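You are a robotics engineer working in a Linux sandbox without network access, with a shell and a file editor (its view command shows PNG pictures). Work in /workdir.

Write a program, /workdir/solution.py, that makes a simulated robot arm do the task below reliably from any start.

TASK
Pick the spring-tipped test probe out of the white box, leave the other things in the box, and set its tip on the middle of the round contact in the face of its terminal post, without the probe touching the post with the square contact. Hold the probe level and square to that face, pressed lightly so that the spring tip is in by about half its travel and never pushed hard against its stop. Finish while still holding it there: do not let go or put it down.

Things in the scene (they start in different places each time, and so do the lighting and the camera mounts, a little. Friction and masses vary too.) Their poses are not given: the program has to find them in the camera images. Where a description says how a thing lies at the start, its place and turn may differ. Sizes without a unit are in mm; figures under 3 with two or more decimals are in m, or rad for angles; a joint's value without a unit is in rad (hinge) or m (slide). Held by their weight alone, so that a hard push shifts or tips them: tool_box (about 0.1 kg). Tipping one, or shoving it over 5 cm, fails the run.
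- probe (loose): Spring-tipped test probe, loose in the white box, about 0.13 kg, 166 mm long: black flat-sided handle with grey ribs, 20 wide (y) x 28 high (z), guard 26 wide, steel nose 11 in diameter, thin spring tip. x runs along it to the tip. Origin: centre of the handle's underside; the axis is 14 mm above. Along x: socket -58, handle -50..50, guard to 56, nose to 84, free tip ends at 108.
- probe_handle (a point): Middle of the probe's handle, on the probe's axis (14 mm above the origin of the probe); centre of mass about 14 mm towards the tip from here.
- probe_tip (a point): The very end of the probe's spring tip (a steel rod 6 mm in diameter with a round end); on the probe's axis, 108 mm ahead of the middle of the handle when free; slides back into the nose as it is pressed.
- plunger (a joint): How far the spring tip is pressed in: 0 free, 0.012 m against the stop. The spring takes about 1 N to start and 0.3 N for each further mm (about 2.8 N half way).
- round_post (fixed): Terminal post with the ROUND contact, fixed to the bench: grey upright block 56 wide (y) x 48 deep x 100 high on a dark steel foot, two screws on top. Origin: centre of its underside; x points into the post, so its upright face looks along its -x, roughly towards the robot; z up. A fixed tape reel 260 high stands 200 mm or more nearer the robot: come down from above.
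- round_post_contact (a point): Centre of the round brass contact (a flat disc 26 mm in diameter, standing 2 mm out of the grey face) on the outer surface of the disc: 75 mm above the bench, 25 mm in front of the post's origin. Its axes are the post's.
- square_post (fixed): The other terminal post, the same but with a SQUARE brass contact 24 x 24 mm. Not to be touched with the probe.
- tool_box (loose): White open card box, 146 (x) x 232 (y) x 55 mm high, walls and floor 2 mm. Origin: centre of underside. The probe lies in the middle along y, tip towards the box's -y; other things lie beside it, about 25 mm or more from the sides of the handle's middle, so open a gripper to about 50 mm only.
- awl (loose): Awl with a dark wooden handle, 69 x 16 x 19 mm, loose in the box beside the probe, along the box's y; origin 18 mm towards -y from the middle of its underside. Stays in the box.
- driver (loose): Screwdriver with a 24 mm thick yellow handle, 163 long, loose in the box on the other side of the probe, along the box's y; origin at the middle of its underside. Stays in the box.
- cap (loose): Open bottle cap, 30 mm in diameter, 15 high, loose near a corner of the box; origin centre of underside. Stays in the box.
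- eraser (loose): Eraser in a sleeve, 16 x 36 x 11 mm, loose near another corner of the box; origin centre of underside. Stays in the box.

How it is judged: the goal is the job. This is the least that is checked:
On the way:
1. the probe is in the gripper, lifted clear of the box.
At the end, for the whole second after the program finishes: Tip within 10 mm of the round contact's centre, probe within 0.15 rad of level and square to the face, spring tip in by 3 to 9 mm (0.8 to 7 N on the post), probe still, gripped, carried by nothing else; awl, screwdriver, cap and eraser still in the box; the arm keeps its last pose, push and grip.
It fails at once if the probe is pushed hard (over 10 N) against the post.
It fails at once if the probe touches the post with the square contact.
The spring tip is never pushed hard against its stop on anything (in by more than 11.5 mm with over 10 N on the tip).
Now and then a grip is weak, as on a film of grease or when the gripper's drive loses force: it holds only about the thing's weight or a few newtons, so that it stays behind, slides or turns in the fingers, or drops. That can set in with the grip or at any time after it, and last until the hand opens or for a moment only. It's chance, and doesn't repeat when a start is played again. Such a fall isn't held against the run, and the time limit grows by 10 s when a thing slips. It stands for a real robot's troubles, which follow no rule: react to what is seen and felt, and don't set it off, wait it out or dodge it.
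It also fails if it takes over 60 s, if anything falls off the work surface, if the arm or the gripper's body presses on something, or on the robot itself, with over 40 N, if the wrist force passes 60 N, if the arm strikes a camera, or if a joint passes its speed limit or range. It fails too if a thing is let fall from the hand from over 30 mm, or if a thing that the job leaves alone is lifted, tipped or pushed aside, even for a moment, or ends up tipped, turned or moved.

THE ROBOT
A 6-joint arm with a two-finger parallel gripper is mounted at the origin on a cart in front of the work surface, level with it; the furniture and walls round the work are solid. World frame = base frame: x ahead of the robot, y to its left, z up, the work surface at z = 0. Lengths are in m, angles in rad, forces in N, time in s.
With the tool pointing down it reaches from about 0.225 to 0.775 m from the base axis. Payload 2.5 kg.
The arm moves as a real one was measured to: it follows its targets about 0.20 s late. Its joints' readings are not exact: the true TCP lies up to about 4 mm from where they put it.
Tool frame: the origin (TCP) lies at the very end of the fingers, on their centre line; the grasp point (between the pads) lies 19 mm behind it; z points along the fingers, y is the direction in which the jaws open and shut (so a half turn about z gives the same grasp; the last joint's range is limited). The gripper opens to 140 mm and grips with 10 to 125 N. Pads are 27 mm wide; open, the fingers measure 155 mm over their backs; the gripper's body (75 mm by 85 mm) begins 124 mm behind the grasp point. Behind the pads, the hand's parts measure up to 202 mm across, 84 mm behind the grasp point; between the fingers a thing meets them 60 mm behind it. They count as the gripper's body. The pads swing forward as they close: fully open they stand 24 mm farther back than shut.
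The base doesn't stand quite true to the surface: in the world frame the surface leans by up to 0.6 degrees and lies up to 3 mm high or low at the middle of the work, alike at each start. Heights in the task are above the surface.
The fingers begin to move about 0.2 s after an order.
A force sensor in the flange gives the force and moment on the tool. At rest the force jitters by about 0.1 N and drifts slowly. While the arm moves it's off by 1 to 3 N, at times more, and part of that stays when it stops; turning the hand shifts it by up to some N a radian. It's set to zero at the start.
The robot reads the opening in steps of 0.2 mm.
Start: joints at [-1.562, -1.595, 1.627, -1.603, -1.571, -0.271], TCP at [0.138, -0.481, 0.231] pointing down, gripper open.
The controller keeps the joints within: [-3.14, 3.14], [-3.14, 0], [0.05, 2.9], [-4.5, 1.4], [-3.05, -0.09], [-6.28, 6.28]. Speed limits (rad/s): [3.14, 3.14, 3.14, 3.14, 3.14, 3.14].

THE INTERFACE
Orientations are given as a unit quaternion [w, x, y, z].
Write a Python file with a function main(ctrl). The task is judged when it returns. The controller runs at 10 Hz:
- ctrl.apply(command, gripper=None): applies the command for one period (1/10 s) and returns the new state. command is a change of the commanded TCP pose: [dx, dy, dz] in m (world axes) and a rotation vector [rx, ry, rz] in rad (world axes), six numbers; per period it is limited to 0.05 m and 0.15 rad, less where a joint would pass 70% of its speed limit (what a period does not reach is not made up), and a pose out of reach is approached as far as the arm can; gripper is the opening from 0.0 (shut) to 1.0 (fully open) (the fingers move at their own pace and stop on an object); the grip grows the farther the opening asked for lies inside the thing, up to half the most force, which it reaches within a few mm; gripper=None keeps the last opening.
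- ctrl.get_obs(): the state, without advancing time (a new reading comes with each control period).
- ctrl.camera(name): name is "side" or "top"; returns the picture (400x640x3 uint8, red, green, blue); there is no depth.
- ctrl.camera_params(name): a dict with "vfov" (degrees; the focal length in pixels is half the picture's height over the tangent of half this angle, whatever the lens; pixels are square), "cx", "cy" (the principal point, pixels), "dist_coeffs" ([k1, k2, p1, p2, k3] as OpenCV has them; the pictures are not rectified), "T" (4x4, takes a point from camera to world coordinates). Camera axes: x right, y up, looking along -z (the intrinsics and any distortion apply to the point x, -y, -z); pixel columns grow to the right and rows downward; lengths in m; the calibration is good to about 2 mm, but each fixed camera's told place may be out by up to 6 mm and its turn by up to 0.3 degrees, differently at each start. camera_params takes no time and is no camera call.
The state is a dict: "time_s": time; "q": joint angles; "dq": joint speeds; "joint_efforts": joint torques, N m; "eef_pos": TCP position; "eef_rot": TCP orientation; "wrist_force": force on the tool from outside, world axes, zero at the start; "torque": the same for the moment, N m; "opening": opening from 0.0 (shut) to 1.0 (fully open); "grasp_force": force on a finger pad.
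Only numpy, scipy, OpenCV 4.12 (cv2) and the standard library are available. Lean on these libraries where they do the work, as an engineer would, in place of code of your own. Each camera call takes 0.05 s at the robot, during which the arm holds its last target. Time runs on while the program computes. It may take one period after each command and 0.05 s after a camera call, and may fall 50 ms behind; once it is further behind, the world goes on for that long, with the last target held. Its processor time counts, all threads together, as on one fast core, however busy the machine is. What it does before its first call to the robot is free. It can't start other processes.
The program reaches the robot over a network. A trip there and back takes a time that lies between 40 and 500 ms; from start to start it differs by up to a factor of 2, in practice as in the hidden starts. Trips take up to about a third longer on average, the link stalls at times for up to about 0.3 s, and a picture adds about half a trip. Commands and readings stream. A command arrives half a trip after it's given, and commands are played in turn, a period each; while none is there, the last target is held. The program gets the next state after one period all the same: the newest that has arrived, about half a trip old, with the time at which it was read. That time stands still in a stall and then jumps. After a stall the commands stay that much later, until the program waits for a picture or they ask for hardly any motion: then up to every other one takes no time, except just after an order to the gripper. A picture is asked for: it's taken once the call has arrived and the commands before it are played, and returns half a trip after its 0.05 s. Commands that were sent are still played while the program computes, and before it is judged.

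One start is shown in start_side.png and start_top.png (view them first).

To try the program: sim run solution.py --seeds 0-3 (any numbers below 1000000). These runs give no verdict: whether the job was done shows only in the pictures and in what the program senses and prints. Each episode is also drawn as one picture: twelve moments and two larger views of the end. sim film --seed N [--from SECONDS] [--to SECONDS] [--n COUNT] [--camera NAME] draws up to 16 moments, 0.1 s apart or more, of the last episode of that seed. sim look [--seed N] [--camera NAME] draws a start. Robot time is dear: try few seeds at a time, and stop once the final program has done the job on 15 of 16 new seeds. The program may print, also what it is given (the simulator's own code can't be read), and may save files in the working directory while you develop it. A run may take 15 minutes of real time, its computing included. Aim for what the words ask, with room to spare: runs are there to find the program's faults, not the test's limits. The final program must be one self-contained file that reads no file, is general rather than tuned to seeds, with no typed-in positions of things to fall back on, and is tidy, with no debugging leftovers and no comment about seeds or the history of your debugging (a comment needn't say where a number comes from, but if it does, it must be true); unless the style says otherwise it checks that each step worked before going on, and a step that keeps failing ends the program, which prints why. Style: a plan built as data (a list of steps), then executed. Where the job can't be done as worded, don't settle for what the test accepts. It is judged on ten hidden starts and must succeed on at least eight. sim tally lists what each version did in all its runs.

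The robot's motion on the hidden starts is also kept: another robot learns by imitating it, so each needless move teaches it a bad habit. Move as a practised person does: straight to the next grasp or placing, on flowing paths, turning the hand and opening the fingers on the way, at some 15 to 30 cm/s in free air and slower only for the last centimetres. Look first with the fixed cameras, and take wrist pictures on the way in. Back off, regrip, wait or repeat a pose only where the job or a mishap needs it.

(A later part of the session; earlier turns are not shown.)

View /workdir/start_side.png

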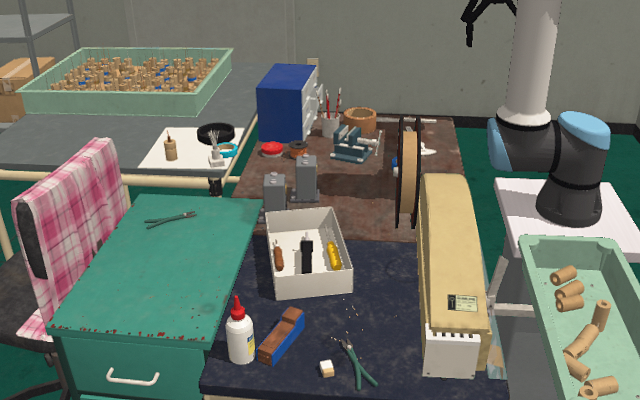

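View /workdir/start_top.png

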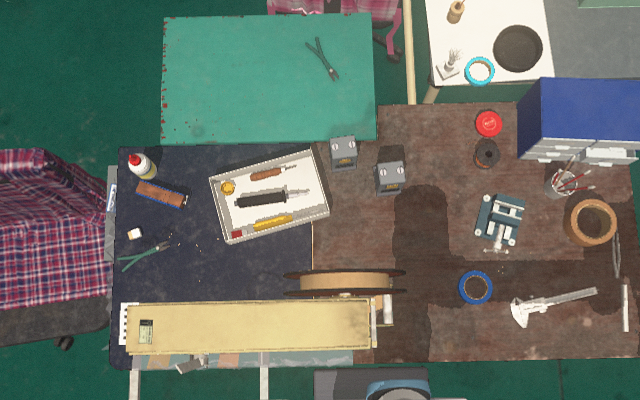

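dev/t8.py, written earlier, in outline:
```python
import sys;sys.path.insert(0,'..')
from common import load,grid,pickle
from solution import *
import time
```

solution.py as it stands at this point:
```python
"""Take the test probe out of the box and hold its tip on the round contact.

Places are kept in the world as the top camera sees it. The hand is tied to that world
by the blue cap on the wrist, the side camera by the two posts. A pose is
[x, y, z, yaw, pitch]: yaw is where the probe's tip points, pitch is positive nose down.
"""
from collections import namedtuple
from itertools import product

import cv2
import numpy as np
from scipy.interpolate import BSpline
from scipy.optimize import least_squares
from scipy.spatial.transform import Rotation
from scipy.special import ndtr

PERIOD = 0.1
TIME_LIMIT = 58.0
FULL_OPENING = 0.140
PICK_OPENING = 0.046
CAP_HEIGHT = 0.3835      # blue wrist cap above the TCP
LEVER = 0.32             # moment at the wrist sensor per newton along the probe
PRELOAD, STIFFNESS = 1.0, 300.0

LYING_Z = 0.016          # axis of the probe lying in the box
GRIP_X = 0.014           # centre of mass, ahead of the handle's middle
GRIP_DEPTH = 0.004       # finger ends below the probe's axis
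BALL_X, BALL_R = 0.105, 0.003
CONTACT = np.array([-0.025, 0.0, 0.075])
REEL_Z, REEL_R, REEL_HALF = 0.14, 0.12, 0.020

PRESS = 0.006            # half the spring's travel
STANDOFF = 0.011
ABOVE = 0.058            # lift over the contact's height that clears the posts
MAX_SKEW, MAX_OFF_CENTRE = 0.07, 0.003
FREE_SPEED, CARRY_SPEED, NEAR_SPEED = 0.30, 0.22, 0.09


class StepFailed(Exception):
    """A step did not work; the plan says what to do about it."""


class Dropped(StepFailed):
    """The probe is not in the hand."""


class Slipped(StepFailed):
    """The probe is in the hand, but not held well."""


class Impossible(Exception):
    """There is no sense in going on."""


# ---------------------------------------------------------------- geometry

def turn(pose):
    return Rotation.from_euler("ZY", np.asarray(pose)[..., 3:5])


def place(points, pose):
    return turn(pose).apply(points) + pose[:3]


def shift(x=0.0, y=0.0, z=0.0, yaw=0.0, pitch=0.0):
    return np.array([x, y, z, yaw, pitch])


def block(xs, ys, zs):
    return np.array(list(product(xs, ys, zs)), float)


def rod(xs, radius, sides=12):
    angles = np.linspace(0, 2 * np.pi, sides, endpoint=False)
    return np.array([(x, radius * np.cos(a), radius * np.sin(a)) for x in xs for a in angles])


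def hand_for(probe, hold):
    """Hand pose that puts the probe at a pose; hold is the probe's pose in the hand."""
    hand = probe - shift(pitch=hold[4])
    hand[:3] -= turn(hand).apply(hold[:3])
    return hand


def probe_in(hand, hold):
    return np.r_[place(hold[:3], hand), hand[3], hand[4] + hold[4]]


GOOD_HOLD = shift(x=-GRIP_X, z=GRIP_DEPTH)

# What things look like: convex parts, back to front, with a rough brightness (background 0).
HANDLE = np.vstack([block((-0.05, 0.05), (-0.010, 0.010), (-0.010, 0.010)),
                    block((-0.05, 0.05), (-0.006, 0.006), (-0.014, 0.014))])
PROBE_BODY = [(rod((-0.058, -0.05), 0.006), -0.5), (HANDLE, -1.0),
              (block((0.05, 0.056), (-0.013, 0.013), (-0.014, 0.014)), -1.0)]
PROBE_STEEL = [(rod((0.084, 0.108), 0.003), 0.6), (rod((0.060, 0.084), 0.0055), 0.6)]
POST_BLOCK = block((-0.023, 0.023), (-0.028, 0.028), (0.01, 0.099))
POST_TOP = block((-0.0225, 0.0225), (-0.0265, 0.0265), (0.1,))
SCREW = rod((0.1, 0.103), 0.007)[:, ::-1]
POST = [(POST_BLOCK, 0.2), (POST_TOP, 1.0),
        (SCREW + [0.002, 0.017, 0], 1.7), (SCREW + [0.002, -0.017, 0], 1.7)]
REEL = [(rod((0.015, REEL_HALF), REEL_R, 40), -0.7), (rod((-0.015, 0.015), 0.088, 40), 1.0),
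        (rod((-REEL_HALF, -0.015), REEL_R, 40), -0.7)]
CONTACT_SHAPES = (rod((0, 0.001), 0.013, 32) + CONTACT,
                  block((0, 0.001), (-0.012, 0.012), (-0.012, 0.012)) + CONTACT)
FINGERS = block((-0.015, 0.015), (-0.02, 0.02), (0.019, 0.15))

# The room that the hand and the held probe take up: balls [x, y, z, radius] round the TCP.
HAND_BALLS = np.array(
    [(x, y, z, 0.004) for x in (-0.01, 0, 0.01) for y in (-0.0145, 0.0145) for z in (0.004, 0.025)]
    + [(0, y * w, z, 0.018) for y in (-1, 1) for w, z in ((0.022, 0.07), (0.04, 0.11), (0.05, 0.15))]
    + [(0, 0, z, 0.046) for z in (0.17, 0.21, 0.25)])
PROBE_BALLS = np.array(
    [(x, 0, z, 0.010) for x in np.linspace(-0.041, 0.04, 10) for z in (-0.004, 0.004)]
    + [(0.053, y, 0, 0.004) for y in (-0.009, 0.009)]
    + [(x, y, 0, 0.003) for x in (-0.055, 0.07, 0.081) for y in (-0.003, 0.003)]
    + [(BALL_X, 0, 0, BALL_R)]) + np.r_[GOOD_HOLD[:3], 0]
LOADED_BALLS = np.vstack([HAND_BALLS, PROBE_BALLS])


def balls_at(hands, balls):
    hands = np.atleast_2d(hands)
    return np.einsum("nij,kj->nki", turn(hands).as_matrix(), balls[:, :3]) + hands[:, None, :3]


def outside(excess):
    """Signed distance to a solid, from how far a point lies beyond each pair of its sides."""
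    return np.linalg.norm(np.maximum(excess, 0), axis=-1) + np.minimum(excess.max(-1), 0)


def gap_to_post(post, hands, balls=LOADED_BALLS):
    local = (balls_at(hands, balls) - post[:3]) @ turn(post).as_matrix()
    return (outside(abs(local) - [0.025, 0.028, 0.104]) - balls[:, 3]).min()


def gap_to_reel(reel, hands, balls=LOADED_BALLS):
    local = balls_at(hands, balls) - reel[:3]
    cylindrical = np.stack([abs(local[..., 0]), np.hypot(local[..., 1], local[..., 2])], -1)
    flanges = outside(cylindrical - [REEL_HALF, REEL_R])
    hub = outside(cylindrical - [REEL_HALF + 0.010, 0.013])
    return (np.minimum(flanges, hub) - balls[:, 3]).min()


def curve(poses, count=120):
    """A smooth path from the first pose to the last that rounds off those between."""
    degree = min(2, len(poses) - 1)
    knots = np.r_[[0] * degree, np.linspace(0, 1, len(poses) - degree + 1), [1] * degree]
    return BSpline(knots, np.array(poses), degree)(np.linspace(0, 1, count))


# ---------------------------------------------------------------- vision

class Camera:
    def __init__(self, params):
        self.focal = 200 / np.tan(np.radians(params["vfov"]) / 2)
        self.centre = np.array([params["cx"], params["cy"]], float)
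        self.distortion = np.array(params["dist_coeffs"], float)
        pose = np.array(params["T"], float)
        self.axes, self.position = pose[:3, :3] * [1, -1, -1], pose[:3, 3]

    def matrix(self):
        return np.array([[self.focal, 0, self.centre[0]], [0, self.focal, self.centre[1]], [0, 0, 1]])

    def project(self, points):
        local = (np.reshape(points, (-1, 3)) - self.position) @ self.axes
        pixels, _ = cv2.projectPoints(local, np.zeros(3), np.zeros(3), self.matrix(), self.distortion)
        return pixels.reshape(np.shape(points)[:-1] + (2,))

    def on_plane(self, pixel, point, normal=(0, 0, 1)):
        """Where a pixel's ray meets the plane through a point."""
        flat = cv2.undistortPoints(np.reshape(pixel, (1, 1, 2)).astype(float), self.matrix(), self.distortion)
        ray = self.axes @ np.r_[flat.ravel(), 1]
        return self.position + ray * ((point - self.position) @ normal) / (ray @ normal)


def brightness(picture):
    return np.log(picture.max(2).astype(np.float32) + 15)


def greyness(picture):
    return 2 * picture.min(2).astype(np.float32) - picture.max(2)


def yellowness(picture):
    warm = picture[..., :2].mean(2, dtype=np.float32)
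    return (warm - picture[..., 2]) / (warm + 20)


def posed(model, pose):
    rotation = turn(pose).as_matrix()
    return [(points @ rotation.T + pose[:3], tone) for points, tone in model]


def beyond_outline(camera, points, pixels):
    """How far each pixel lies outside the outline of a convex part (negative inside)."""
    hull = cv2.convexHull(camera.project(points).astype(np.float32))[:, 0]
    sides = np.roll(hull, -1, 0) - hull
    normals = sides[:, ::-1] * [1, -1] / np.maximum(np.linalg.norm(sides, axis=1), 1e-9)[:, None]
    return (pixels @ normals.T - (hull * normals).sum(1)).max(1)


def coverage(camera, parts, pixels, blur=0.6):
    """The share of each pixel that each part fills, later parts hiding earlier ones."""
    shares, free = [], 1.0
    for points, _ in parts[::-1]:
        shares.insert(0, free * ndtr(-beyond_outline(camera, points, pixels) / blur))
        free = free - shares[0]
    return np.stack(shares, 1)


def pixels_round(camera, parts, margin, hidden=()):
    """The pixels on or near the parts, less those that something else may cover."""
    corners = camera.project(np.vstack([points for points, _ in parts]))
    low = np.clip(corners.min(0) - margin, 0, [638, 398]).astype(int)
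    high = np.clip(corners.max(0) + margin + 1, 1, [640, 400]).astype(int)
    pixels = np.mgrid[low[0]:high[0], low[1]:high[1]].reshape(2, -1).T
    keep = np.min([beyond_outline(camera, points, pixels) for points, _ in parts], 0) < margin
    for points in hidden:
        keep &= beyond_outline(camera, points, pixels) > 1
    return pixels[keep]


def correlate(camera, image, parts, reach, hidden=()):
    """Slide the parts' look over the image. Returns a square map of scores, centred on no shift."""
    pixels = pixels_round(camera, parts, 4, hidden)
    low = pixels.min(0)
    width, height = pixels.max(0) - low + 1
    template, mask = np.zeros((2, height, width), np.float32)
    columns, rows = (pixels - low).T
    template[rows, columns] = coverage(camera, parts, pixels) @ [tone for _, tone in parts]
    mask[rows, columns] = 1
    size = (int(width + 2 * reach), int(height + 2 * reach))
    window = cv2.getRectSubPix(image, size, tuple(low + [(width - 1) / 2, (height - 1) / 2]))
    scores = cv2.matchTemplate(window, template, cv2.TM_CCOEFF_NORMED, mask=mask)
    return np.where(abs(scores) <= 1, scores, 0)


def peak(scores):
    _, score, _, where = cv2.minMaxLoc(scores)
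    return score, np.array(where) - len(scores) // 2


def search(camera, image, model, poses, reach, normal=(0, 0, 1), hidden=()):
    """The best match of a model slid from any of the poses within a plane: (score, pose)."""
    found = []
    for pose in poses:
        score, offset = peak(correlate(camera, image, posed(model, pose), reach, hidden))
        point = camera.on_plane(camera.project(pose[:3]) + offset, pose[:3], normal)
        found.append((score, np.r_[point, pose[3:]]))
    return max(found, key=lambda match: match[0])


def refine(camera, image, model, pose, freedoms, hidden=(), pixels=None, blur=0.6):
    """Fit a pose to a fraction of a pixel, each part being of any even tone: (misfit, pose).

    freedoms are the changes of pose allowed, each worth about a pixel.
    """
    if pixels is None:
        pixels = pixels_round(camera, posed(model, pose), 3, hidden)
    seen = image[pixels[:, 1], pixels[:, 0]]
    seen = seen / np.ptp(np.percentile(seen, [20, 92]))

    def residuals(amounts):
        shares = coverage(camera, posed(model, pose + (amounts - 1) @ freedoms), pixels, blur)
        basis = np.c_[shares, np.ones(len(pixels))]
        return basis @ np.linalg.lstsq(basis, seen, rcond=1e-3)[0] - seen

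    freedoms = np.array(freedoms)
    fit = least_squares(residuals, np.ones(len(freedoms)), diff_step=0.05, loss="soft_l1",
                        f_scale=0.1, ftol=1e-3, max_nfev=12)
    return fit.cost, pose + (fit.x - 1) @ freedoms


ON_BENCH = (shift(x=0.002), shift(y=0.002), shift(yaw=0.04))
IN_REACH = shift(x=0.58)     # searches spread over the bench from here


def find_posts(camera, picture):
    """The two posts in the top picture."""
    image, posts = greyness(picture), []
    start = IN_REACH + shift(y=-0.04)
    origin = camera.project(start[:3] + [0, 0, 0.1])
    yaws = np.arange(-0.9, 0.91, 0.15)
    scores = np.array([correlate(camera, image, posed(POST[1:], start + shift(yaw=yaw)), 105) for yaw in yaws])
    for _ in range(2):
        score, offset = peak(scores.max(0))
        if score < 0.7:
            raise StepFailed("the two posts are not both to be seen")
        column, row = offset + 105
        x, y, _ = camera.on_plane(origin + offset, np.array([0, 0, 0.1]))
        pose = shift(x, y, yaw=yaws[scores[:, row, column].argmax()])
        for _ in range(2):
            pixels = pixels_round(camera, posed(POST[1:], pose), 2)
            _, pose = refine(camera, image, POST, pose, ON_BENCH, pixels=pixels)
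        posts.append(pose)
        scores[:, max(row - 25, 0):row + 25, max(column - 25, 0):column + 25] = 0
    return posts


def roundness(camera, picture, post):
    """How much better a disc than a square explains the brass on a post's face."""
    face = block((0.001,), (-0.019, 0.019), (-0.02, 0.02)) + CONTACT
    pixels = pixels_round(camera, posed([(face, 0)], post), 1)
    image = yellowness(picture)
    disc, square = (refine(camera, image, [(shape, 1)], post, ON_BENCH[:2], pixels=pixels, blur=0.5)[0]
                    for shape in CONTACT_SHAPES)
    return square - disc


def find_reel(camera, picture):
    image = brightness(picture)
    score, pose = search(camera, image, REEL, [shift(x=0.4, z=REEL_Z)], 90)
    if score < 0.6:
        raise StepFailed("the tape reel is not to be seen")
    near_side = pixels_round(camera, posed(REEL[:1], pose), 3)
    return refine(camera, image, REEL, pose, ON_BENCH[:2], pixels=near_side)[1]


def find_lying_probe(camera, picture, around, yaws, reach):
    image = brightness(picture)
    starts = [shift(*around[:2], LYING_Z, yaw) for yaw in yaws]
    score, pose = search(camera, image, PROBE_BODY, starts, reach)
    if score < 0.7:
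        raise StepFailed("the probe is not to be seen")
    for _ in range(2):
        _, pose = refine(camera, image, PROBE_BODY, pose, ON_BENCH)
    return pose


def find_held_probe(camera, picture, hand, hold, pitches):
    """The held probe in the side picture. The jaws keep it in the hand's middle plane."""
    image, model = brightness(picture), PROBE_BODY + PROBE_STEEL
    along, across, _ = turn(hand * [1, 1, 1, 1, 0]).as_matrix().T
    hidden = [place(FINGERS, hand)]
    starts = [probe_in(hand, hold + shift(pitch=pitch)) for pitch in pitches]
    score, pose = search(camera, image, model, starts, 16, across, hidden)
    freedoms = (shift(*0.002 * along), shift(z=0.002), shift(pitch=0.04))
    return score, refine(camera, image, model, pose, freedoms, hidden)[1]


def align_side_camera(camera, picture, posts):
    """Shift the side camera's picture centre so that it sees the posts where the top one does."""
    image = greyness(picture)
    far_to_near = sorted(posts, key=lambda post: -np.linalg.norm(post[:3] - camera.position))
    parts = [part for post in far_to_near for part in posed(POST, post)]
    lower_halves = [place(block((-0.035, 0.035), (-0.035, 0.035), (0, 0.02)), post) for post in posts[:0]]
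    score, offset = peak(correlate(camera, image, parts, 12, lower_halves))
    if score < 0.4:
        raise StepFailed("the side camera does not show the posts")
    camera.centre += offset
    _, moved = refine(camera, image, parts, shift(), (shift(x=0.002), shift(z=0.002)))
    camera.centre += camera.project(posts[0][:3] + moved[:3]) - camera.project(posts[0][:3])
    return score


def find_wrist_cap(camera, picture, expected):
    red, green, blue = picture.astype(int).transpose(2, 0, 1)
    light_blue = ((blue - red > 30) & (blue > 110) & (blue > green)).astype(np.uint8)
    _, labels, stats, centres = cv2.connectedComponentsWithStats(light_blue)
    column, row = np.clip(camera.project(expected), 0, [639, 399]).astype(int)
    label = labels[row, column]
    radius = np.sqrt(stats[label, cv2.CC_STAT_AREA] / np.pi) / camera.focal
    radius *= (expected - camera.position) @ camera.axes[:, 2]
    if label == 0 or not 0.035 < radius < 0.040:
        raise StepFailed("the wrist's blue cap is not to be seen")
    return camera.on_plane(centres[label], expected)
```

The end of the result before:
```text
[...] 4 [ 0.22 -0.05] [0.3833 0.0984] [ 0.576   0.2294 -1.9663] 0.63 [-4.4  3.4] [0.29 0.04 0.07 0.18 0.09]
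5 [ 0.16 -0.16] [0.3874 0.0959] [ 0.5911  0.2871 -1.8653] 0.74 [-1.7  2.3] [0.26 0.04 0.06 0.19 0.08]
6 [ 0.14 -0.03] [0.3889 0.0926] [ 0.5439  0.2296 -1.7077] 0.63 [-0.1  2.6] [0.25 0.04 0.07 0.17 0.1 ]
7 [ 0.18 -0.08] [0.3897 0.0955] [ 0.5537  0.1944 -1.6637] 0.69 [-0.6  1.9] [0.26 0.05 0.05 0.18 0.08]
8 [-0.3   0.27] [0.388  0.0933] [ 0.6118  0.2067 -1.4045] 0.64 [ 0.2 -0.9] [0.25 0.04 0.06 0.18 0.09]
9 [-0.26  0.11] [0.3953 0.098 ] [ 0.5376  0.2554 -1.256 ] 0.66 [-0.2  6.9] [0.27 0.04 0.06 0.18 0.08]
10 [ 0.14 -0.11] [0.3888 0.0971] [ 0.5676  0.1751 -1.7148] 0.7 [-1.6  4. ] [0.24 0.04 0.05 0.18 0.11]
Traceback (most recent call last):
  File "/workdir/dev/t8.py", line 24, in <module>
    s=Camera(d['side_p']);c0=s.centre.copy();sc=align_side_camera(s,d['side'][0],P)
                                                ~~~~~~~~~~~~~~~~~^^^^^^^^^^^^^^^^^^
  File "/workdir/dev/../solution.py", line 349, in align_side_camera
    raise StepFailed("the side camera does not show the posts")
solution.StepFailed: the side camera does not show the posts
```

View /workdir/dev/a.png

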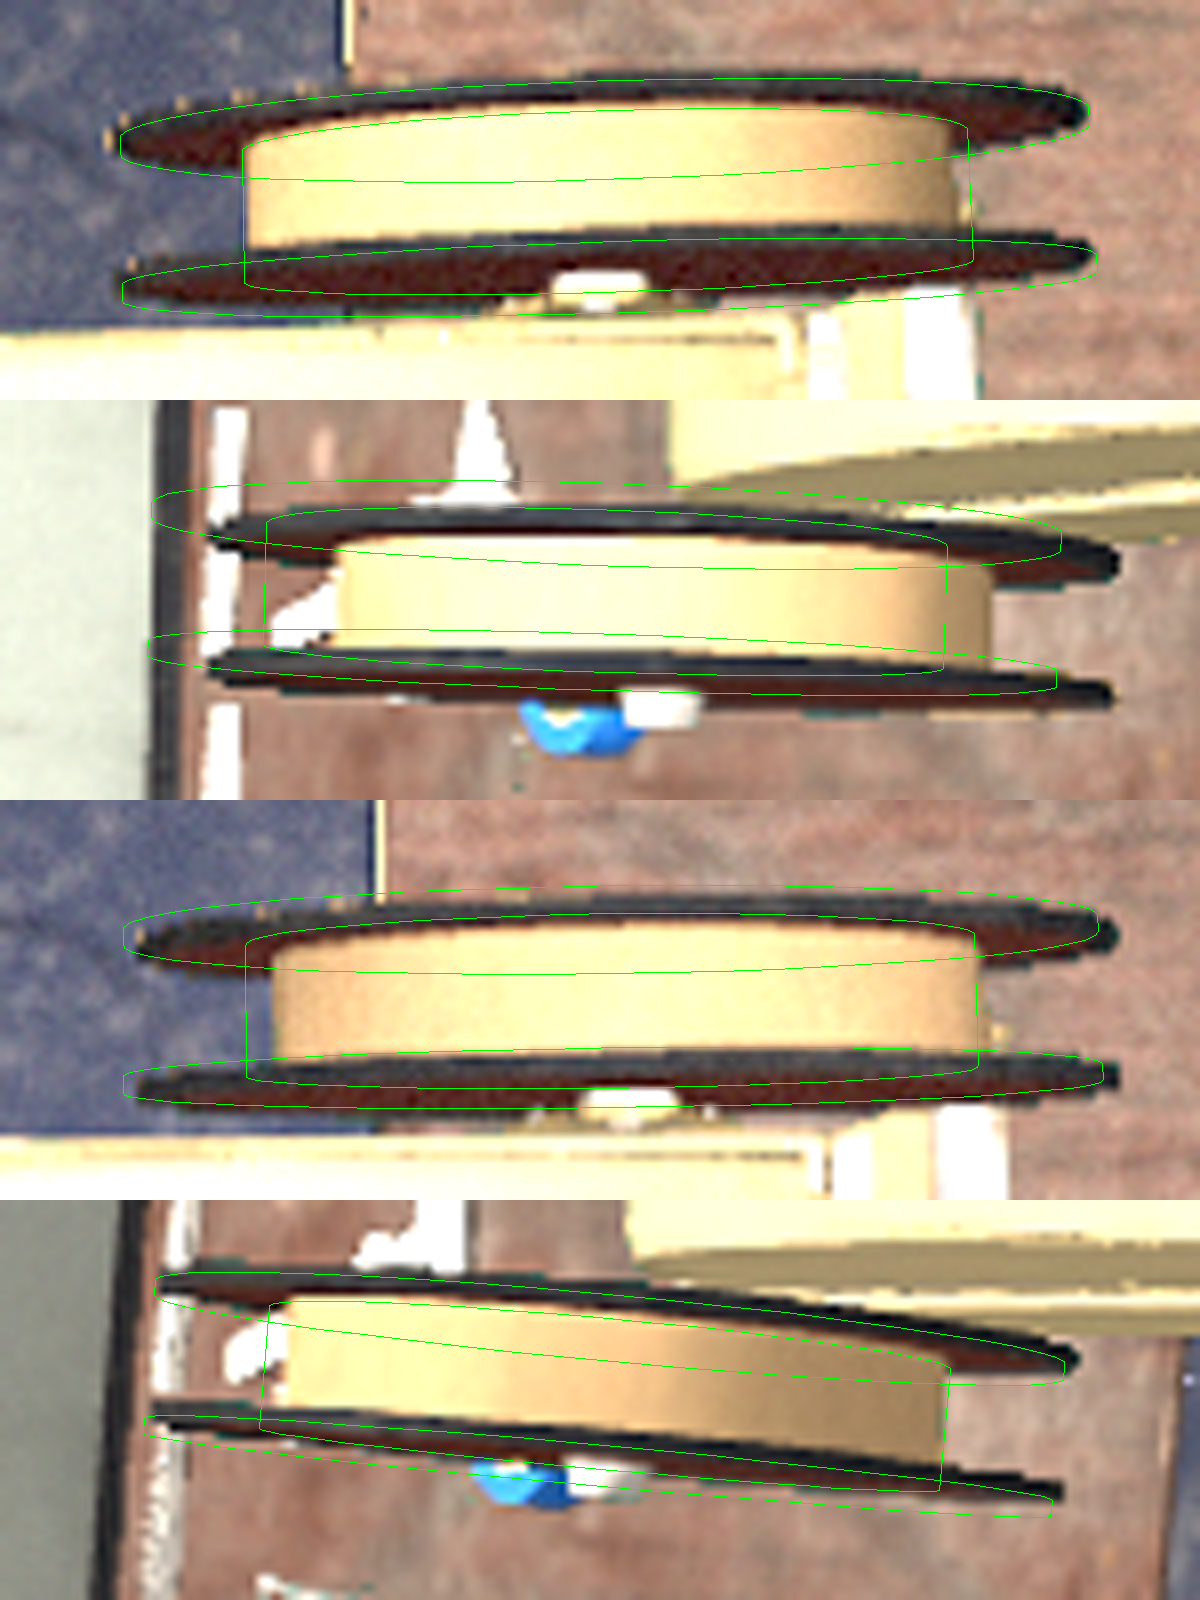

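```bash
cd /workdir; python3 - <<'E'
s=open('solution.py').read()
i=s.index("def align_side_camera");j=s.index("def find_wrist_cap")
s=s[:i]+'''def align_side_camera(camera, picture, posts):
    """Shift the side camera's picture centre so that it sees the posts where the top one does."""
    image = greyness(picture)
    far_to_near = sorted(posts, key=lambda post: -np.linalg.norm(post[:3] - camera.position))
    parts = [part for post in far_to_near for part in posed(POST, post)]
    tops = [place(POST_TOP, post) for post in posts]
    score, offset = peak(correlate(camera, image, parts, 13, pixels_round(camera, tops, 5)))
    if score < 0.45:
        raise StepFailed("the side camera does not show the posts")
    camera.centre += offset
    _, moved = refine(camera, image, parts, shift(), (shift(x=0.002), shift(z=0.002)),
                      pixels_round(camera, tops, 2))
    camera.centre += camera.project(posts[0][:3] + moved[:3]) - camera.project(posts[0][:3])
    return score


'''+s[j:]
s=s.replace('''def pixels_round(camera, parts, margin, hidden=()):
    """The pixels on or near the parts, less those that something else may cover."""
    corners = camera.project(np.vstack([points for points, _ in parts]))''','''def pixels_round(camera, solids, margin, hidden=()):
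    """The pixels on or near some convex solids, less those that others may cover."""
    corners = camera.project(np.vstack(solids))''')
s=s.replace("pixels) for points, _ in parts], 0) < margin","pixels) for points in solids], 0) < margin")
s=s.replace('''def correlate(camera, image, parts, reach, hidden=()):''','''def pixels_of(camera, model, pose, margin, hidden=()):
    return pixels_round(camera, [points for points, _ in posed(model, pose)], margin, hidden)


def correlate(camera, image, parts, reach, pixels):''').replace("    pixels = pixels_round(camera, parts, 4, hidden)\n","")
s=s.replace("        score, offset = peak(correlate(camera, image, posed(model, pose), reach, hidden))","        pixels = pixels_of(camera, model, pose, 4, hidden)\n        score, offset = peak(correlate(camera, image, posed(model, pose), reach, pixels))")
s=s.replace("freedoms, hidden=(), pixels=None, blur=0.6)","freedoms, pixels, blur=0.6)").replace('''    if pixels is None:
        pixels = pixels_round(camera, posed(model, pose), 3, hidden)
''','')
s=s.replace('''    scores = np.array([correlate(camera, image, posed(POST[1:], start + shift(yaw=yaw)), 105) for yaw in yaws])''','''    scores = np.array([correlate(camera, image, posed(POST[1:], pose), 105, pixels_of(camera, POST[1:], pose, 4))
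                       for pose in (start + shift(yaw=yaw) for yaw in yaws)])''')
s=s.replace('''            pixels = pixels_round(camera, posed(POST[1:], pose), 2)
            _, pose = refine(camera, image, POST, pose, ON_BENCH, pixels=pixels)''','''            _, pose = refine(camera, image, POST, pose, ON_BENCH, pixels_of(camera, POST[1:], pose, 2))''')
s=s.replace("pixels_round(camera, posed([(face, 0)], post), 1)","pixels_round(camera, [place(face, post)], 1)").replace("pixels=pixels, blur","pixels, blur")
s=s.replace('''    near_side = pixels_round(camera, posed(REEL[:1], pose), 3)
    return refine(camera, image, REEL, pose, ON_BENCH[:2], pixels=near_side)[1]''','''    return refine(camera, image, REEL, pose, ON_BENCH[:2], pixels_of(camera, REEL[:1], pose, 3))[1]''')
s=s.replace("PROBE_BODY, pose, ON_BENCH)","PROBE_BODY, pose, ON_BENCH, pixels_of(camera, PROBE_BODY, pose, 3))")
s=s.replace("pose, freedoms, hidden)[1]","pose, freedoms, pixels_of(camera, model, pose, 3, hidden))[1]")
open('solution.py','w').write(s)
E
cd dev; OMP_NUM_THREADS=1 python3 t8.py
cat > t9.py <<'E'
from t8 import *
L=[]
for n in(0,1):
    d=pickle.load(open('e_%d.pkl'%n,'rb'));cam=Camera(d['top_p']);s=Camera(d['side_p']);P=find_posts(cam,d['pics'][0]['top']);align_side_camera(s,d['pics'][0]['side'],P)
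    print('reel',find_reel(cam,d['pics'][0]['top']),P)
    p=d['pics'][1];e=p['top_o']['eef_pos']+[0,0,CAP_HEIGHT];b=find_wrist_cap(cam,p['top'],e)-e;print('bias',b)
    for p in d['pics'][-2:]:
        o=p['side_o'];R=Rotation.from_quat(np.roll(o['eef_rot'],-1)).as_matrix();h=np.r_[o['eef_pos']+b,np.arctan2(R[1,0],R[0,0]),0]
        sc,q=find_held_probe(s,p['side'],h,GOOD_HOLD,[-.1,0,.1]);print(sc,h,turn(h).inv().apply(q[:3]-h[:3]),q[4],'tail',place([-.058,0,0],q),'tip',place([.108,0,0],q))
        L.append(show(s,p['side'],posed(PROBE_BODY+PROBE_STEEL,q),q[:3],60,30,7))
        L.append(show(cam,p['top'],posed(PROBE_BODY+PROBE_STEEL,q),q[:3]+[.08,0,0],60,30,7))
cv2.imwrite('b.png',grid(L,2))
E
python3 t9.py
```

View /workdir/dev/a.png

View /workdir/dev/b.png

```text
0 [ 0.17 -0.37] [0.3925 0.0962] [ 0.5601  0.2968 -1.8464] 0.72 [1.2 5.5] [0.29 0.05 0.06 0.2  0.05]
1 [0.12 0.02] [0.3849 0.1024] [ 0.5627  0.3014 -1.2838] 0.82 [-1.2 -0.3] [0.28 0.05 0.06 0.21 0.06]
2 [ 0.28 -0.15] [0.3932 0.0967] [ 0.5667  0.1592 -1.9916] 0.6 [-1.7  5.1] [0.27 0.05 0.05 0.2  0.06]
3 [-0.28  0.14] [0.3892 0.0903] [ 0.6179  0.1824 -1.6132] 0.72 [0.2 0.1] [0.29 0.04 0.06 0.2  0.05]
4 [ 0.22 -0.05] [0.3833 0.0984] [ 0.576   0.2294 -1.9663] 0.67 [-4.2  3.2] [0.31 0.05 0.07 0.19 0.03]
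5 [ 0.16 -0.16] [0.3874 0.0959] [ 0.5911  0.2871 -1.8653] 0.8 [-1.7  2.2] [0.19 0.03 0.04 0.13 0.03]
6 [ 0.14 -0.03] [0.3889 0.0926] [ 0.5439  0.2296 -1.7077] 0.69 [0.2 2.3] [0.18 0.03 0.05 0.12 0.04]
7 [ 0.18 -0.08] [0.3897 0.0955] [ 0.5537  0.1944 -1.6637] 0.75 [-0.6  1.9] [0.19 0.03 0.04 0.13 0.04]
8 [-0.3   0.27] [0.388  0.0933] [ 0.6118  0.2067 -1.4045] 0.79 [ 0.3 -1.3] [0.19 0.03 0.05 0.13 0.03]
9 [-0.26  0.11] [0.3953 0.098 ] [ 0.5376  0.2554 -1.256 ] 0.69 [-0.1  6.8] [0.2  0.03 0.04 0.13 0.03]
10 [ 0.14 -0.11] [0.3888 0.0971] [ 0.5676  0.1751 -1.7148] 0.76 [-1.5  3.9] [0.18 0.03 0.04 0.14 0.04]
11 [-0.14  0.23] [0.3813 0.0946] [ 0.5822  0.1837 -2.0156] 0.63 [-8.2  0.1] [0.19 0.03 0.04 0.13 0.04]
[ 0.00022106 -0.00019919 -0.00031464] [0.00042294 0.00019893 0.00655766] [0.00261983 0.00063532 0.03162393]
[0.09 0.1  0.12 0.12 0.13 0.13 0.15 0.18 0.18 0.19 0.2  0.2  0.2  0.22
 0.22 0.23 0.24 0.24 0.24 0.25 0.25 0.25 0.26 0.26 0.26 0.27 0.27 0.28
 0.29 0.3  0.3  0.3  0.31 0.31 0.31 0.32 0.33 0.33 0.33 0.35 0.35 0.35
 0.35 0.36 0.37 0.37 0.37 0.37 0.38 0.38 0.39 0.4  0.4  0.41 0.41 0.42
 0.42 0.42 0.42 0.43 0.43 0.44 0.45 0.46 0.46 0.47 0.5  0.5  0.53 0.54
 0.57 0.6 ]
[0.38915408 0.09131204 0.14       0.         0.        ] [1.70561841e-03 2.43450779e-03 1.28197512e-16 0.00000000e+00
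 0.00000000e+00]
[ 0.49676733  0.15587494  0.016      -2.01559981  0.        ] [ 0.6179063   0.30139952  0.016      -1.1004356   0.        ]
reel [0.38973737 0.09553825 0.14       0.         0.        ] [array([ 0.64783138, -0.03606261,  0.        ,  0.07661652,  0.        ]), array([ 0.56591305, -0.13725357,  0.        , -0.04226004,  0.        ])]
bias [-1.07940054e-03  5.12176441e-04 -5.55111512e-17]
0.8456382155418396 [ 0.50772569 -0.04493658  0.07087697  0.07000803  0.        ] [-1.22389777e-02  1.68446313e-17  7.31405197e-03] -0.0020897063955385643 tail [ 0.43765889 -0.04984984  0.07806982] tip [ 0.6032519  -0.03823803  0.07841671]
0.8459029793739319 [ 0.53224277 -0.04324437  0.07080314  0.06996018  0.        ] [-1.22996708e-02 -2.38680549e-17  7.23840467e-03] -0.011239420980263053 tail [ 0.46211872 -0.04815828  0.07738967] tip [ 0.62770219 -0.0365551   0.07925537]
reel [0.38487503 0.10243311 0.14       0.         0.        ] [array([ 0.58450129,  0.05406847,  0.        , -0.20576978,  0.        ]), array([ 0.57918667, -0.04829196,  0.        ,  0.38437558,  0.        ])]
bias [-0.00489111  0.0044856   0.        ]
0.883288562297821 [ 5.06974405e-01  1.54493978e-01  7.08614076e-02 -9.60028617e-05
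  0.00000000e+00] [-6.33979440e-03 -6.99365930e-17  6.43700368e-03] 0.01039402182631953 tail [0.44263774 0.15450015 0.07790125] tip [0.60862878 0.15448422 0.07617588]
0.8295542597770691 [ 4.68228265e-01  1.54433208e-01  7.10283384e-02 -9.60016636e-05
  0.00000000e+00] [-6.90454775e-03  5.32436530e-17  6.59619624e-03] -0.0008564013310112229 tail [0.40332374 0.15443944 0.07757486] tip [0.56932368 0.1544235  0.07771703]
```

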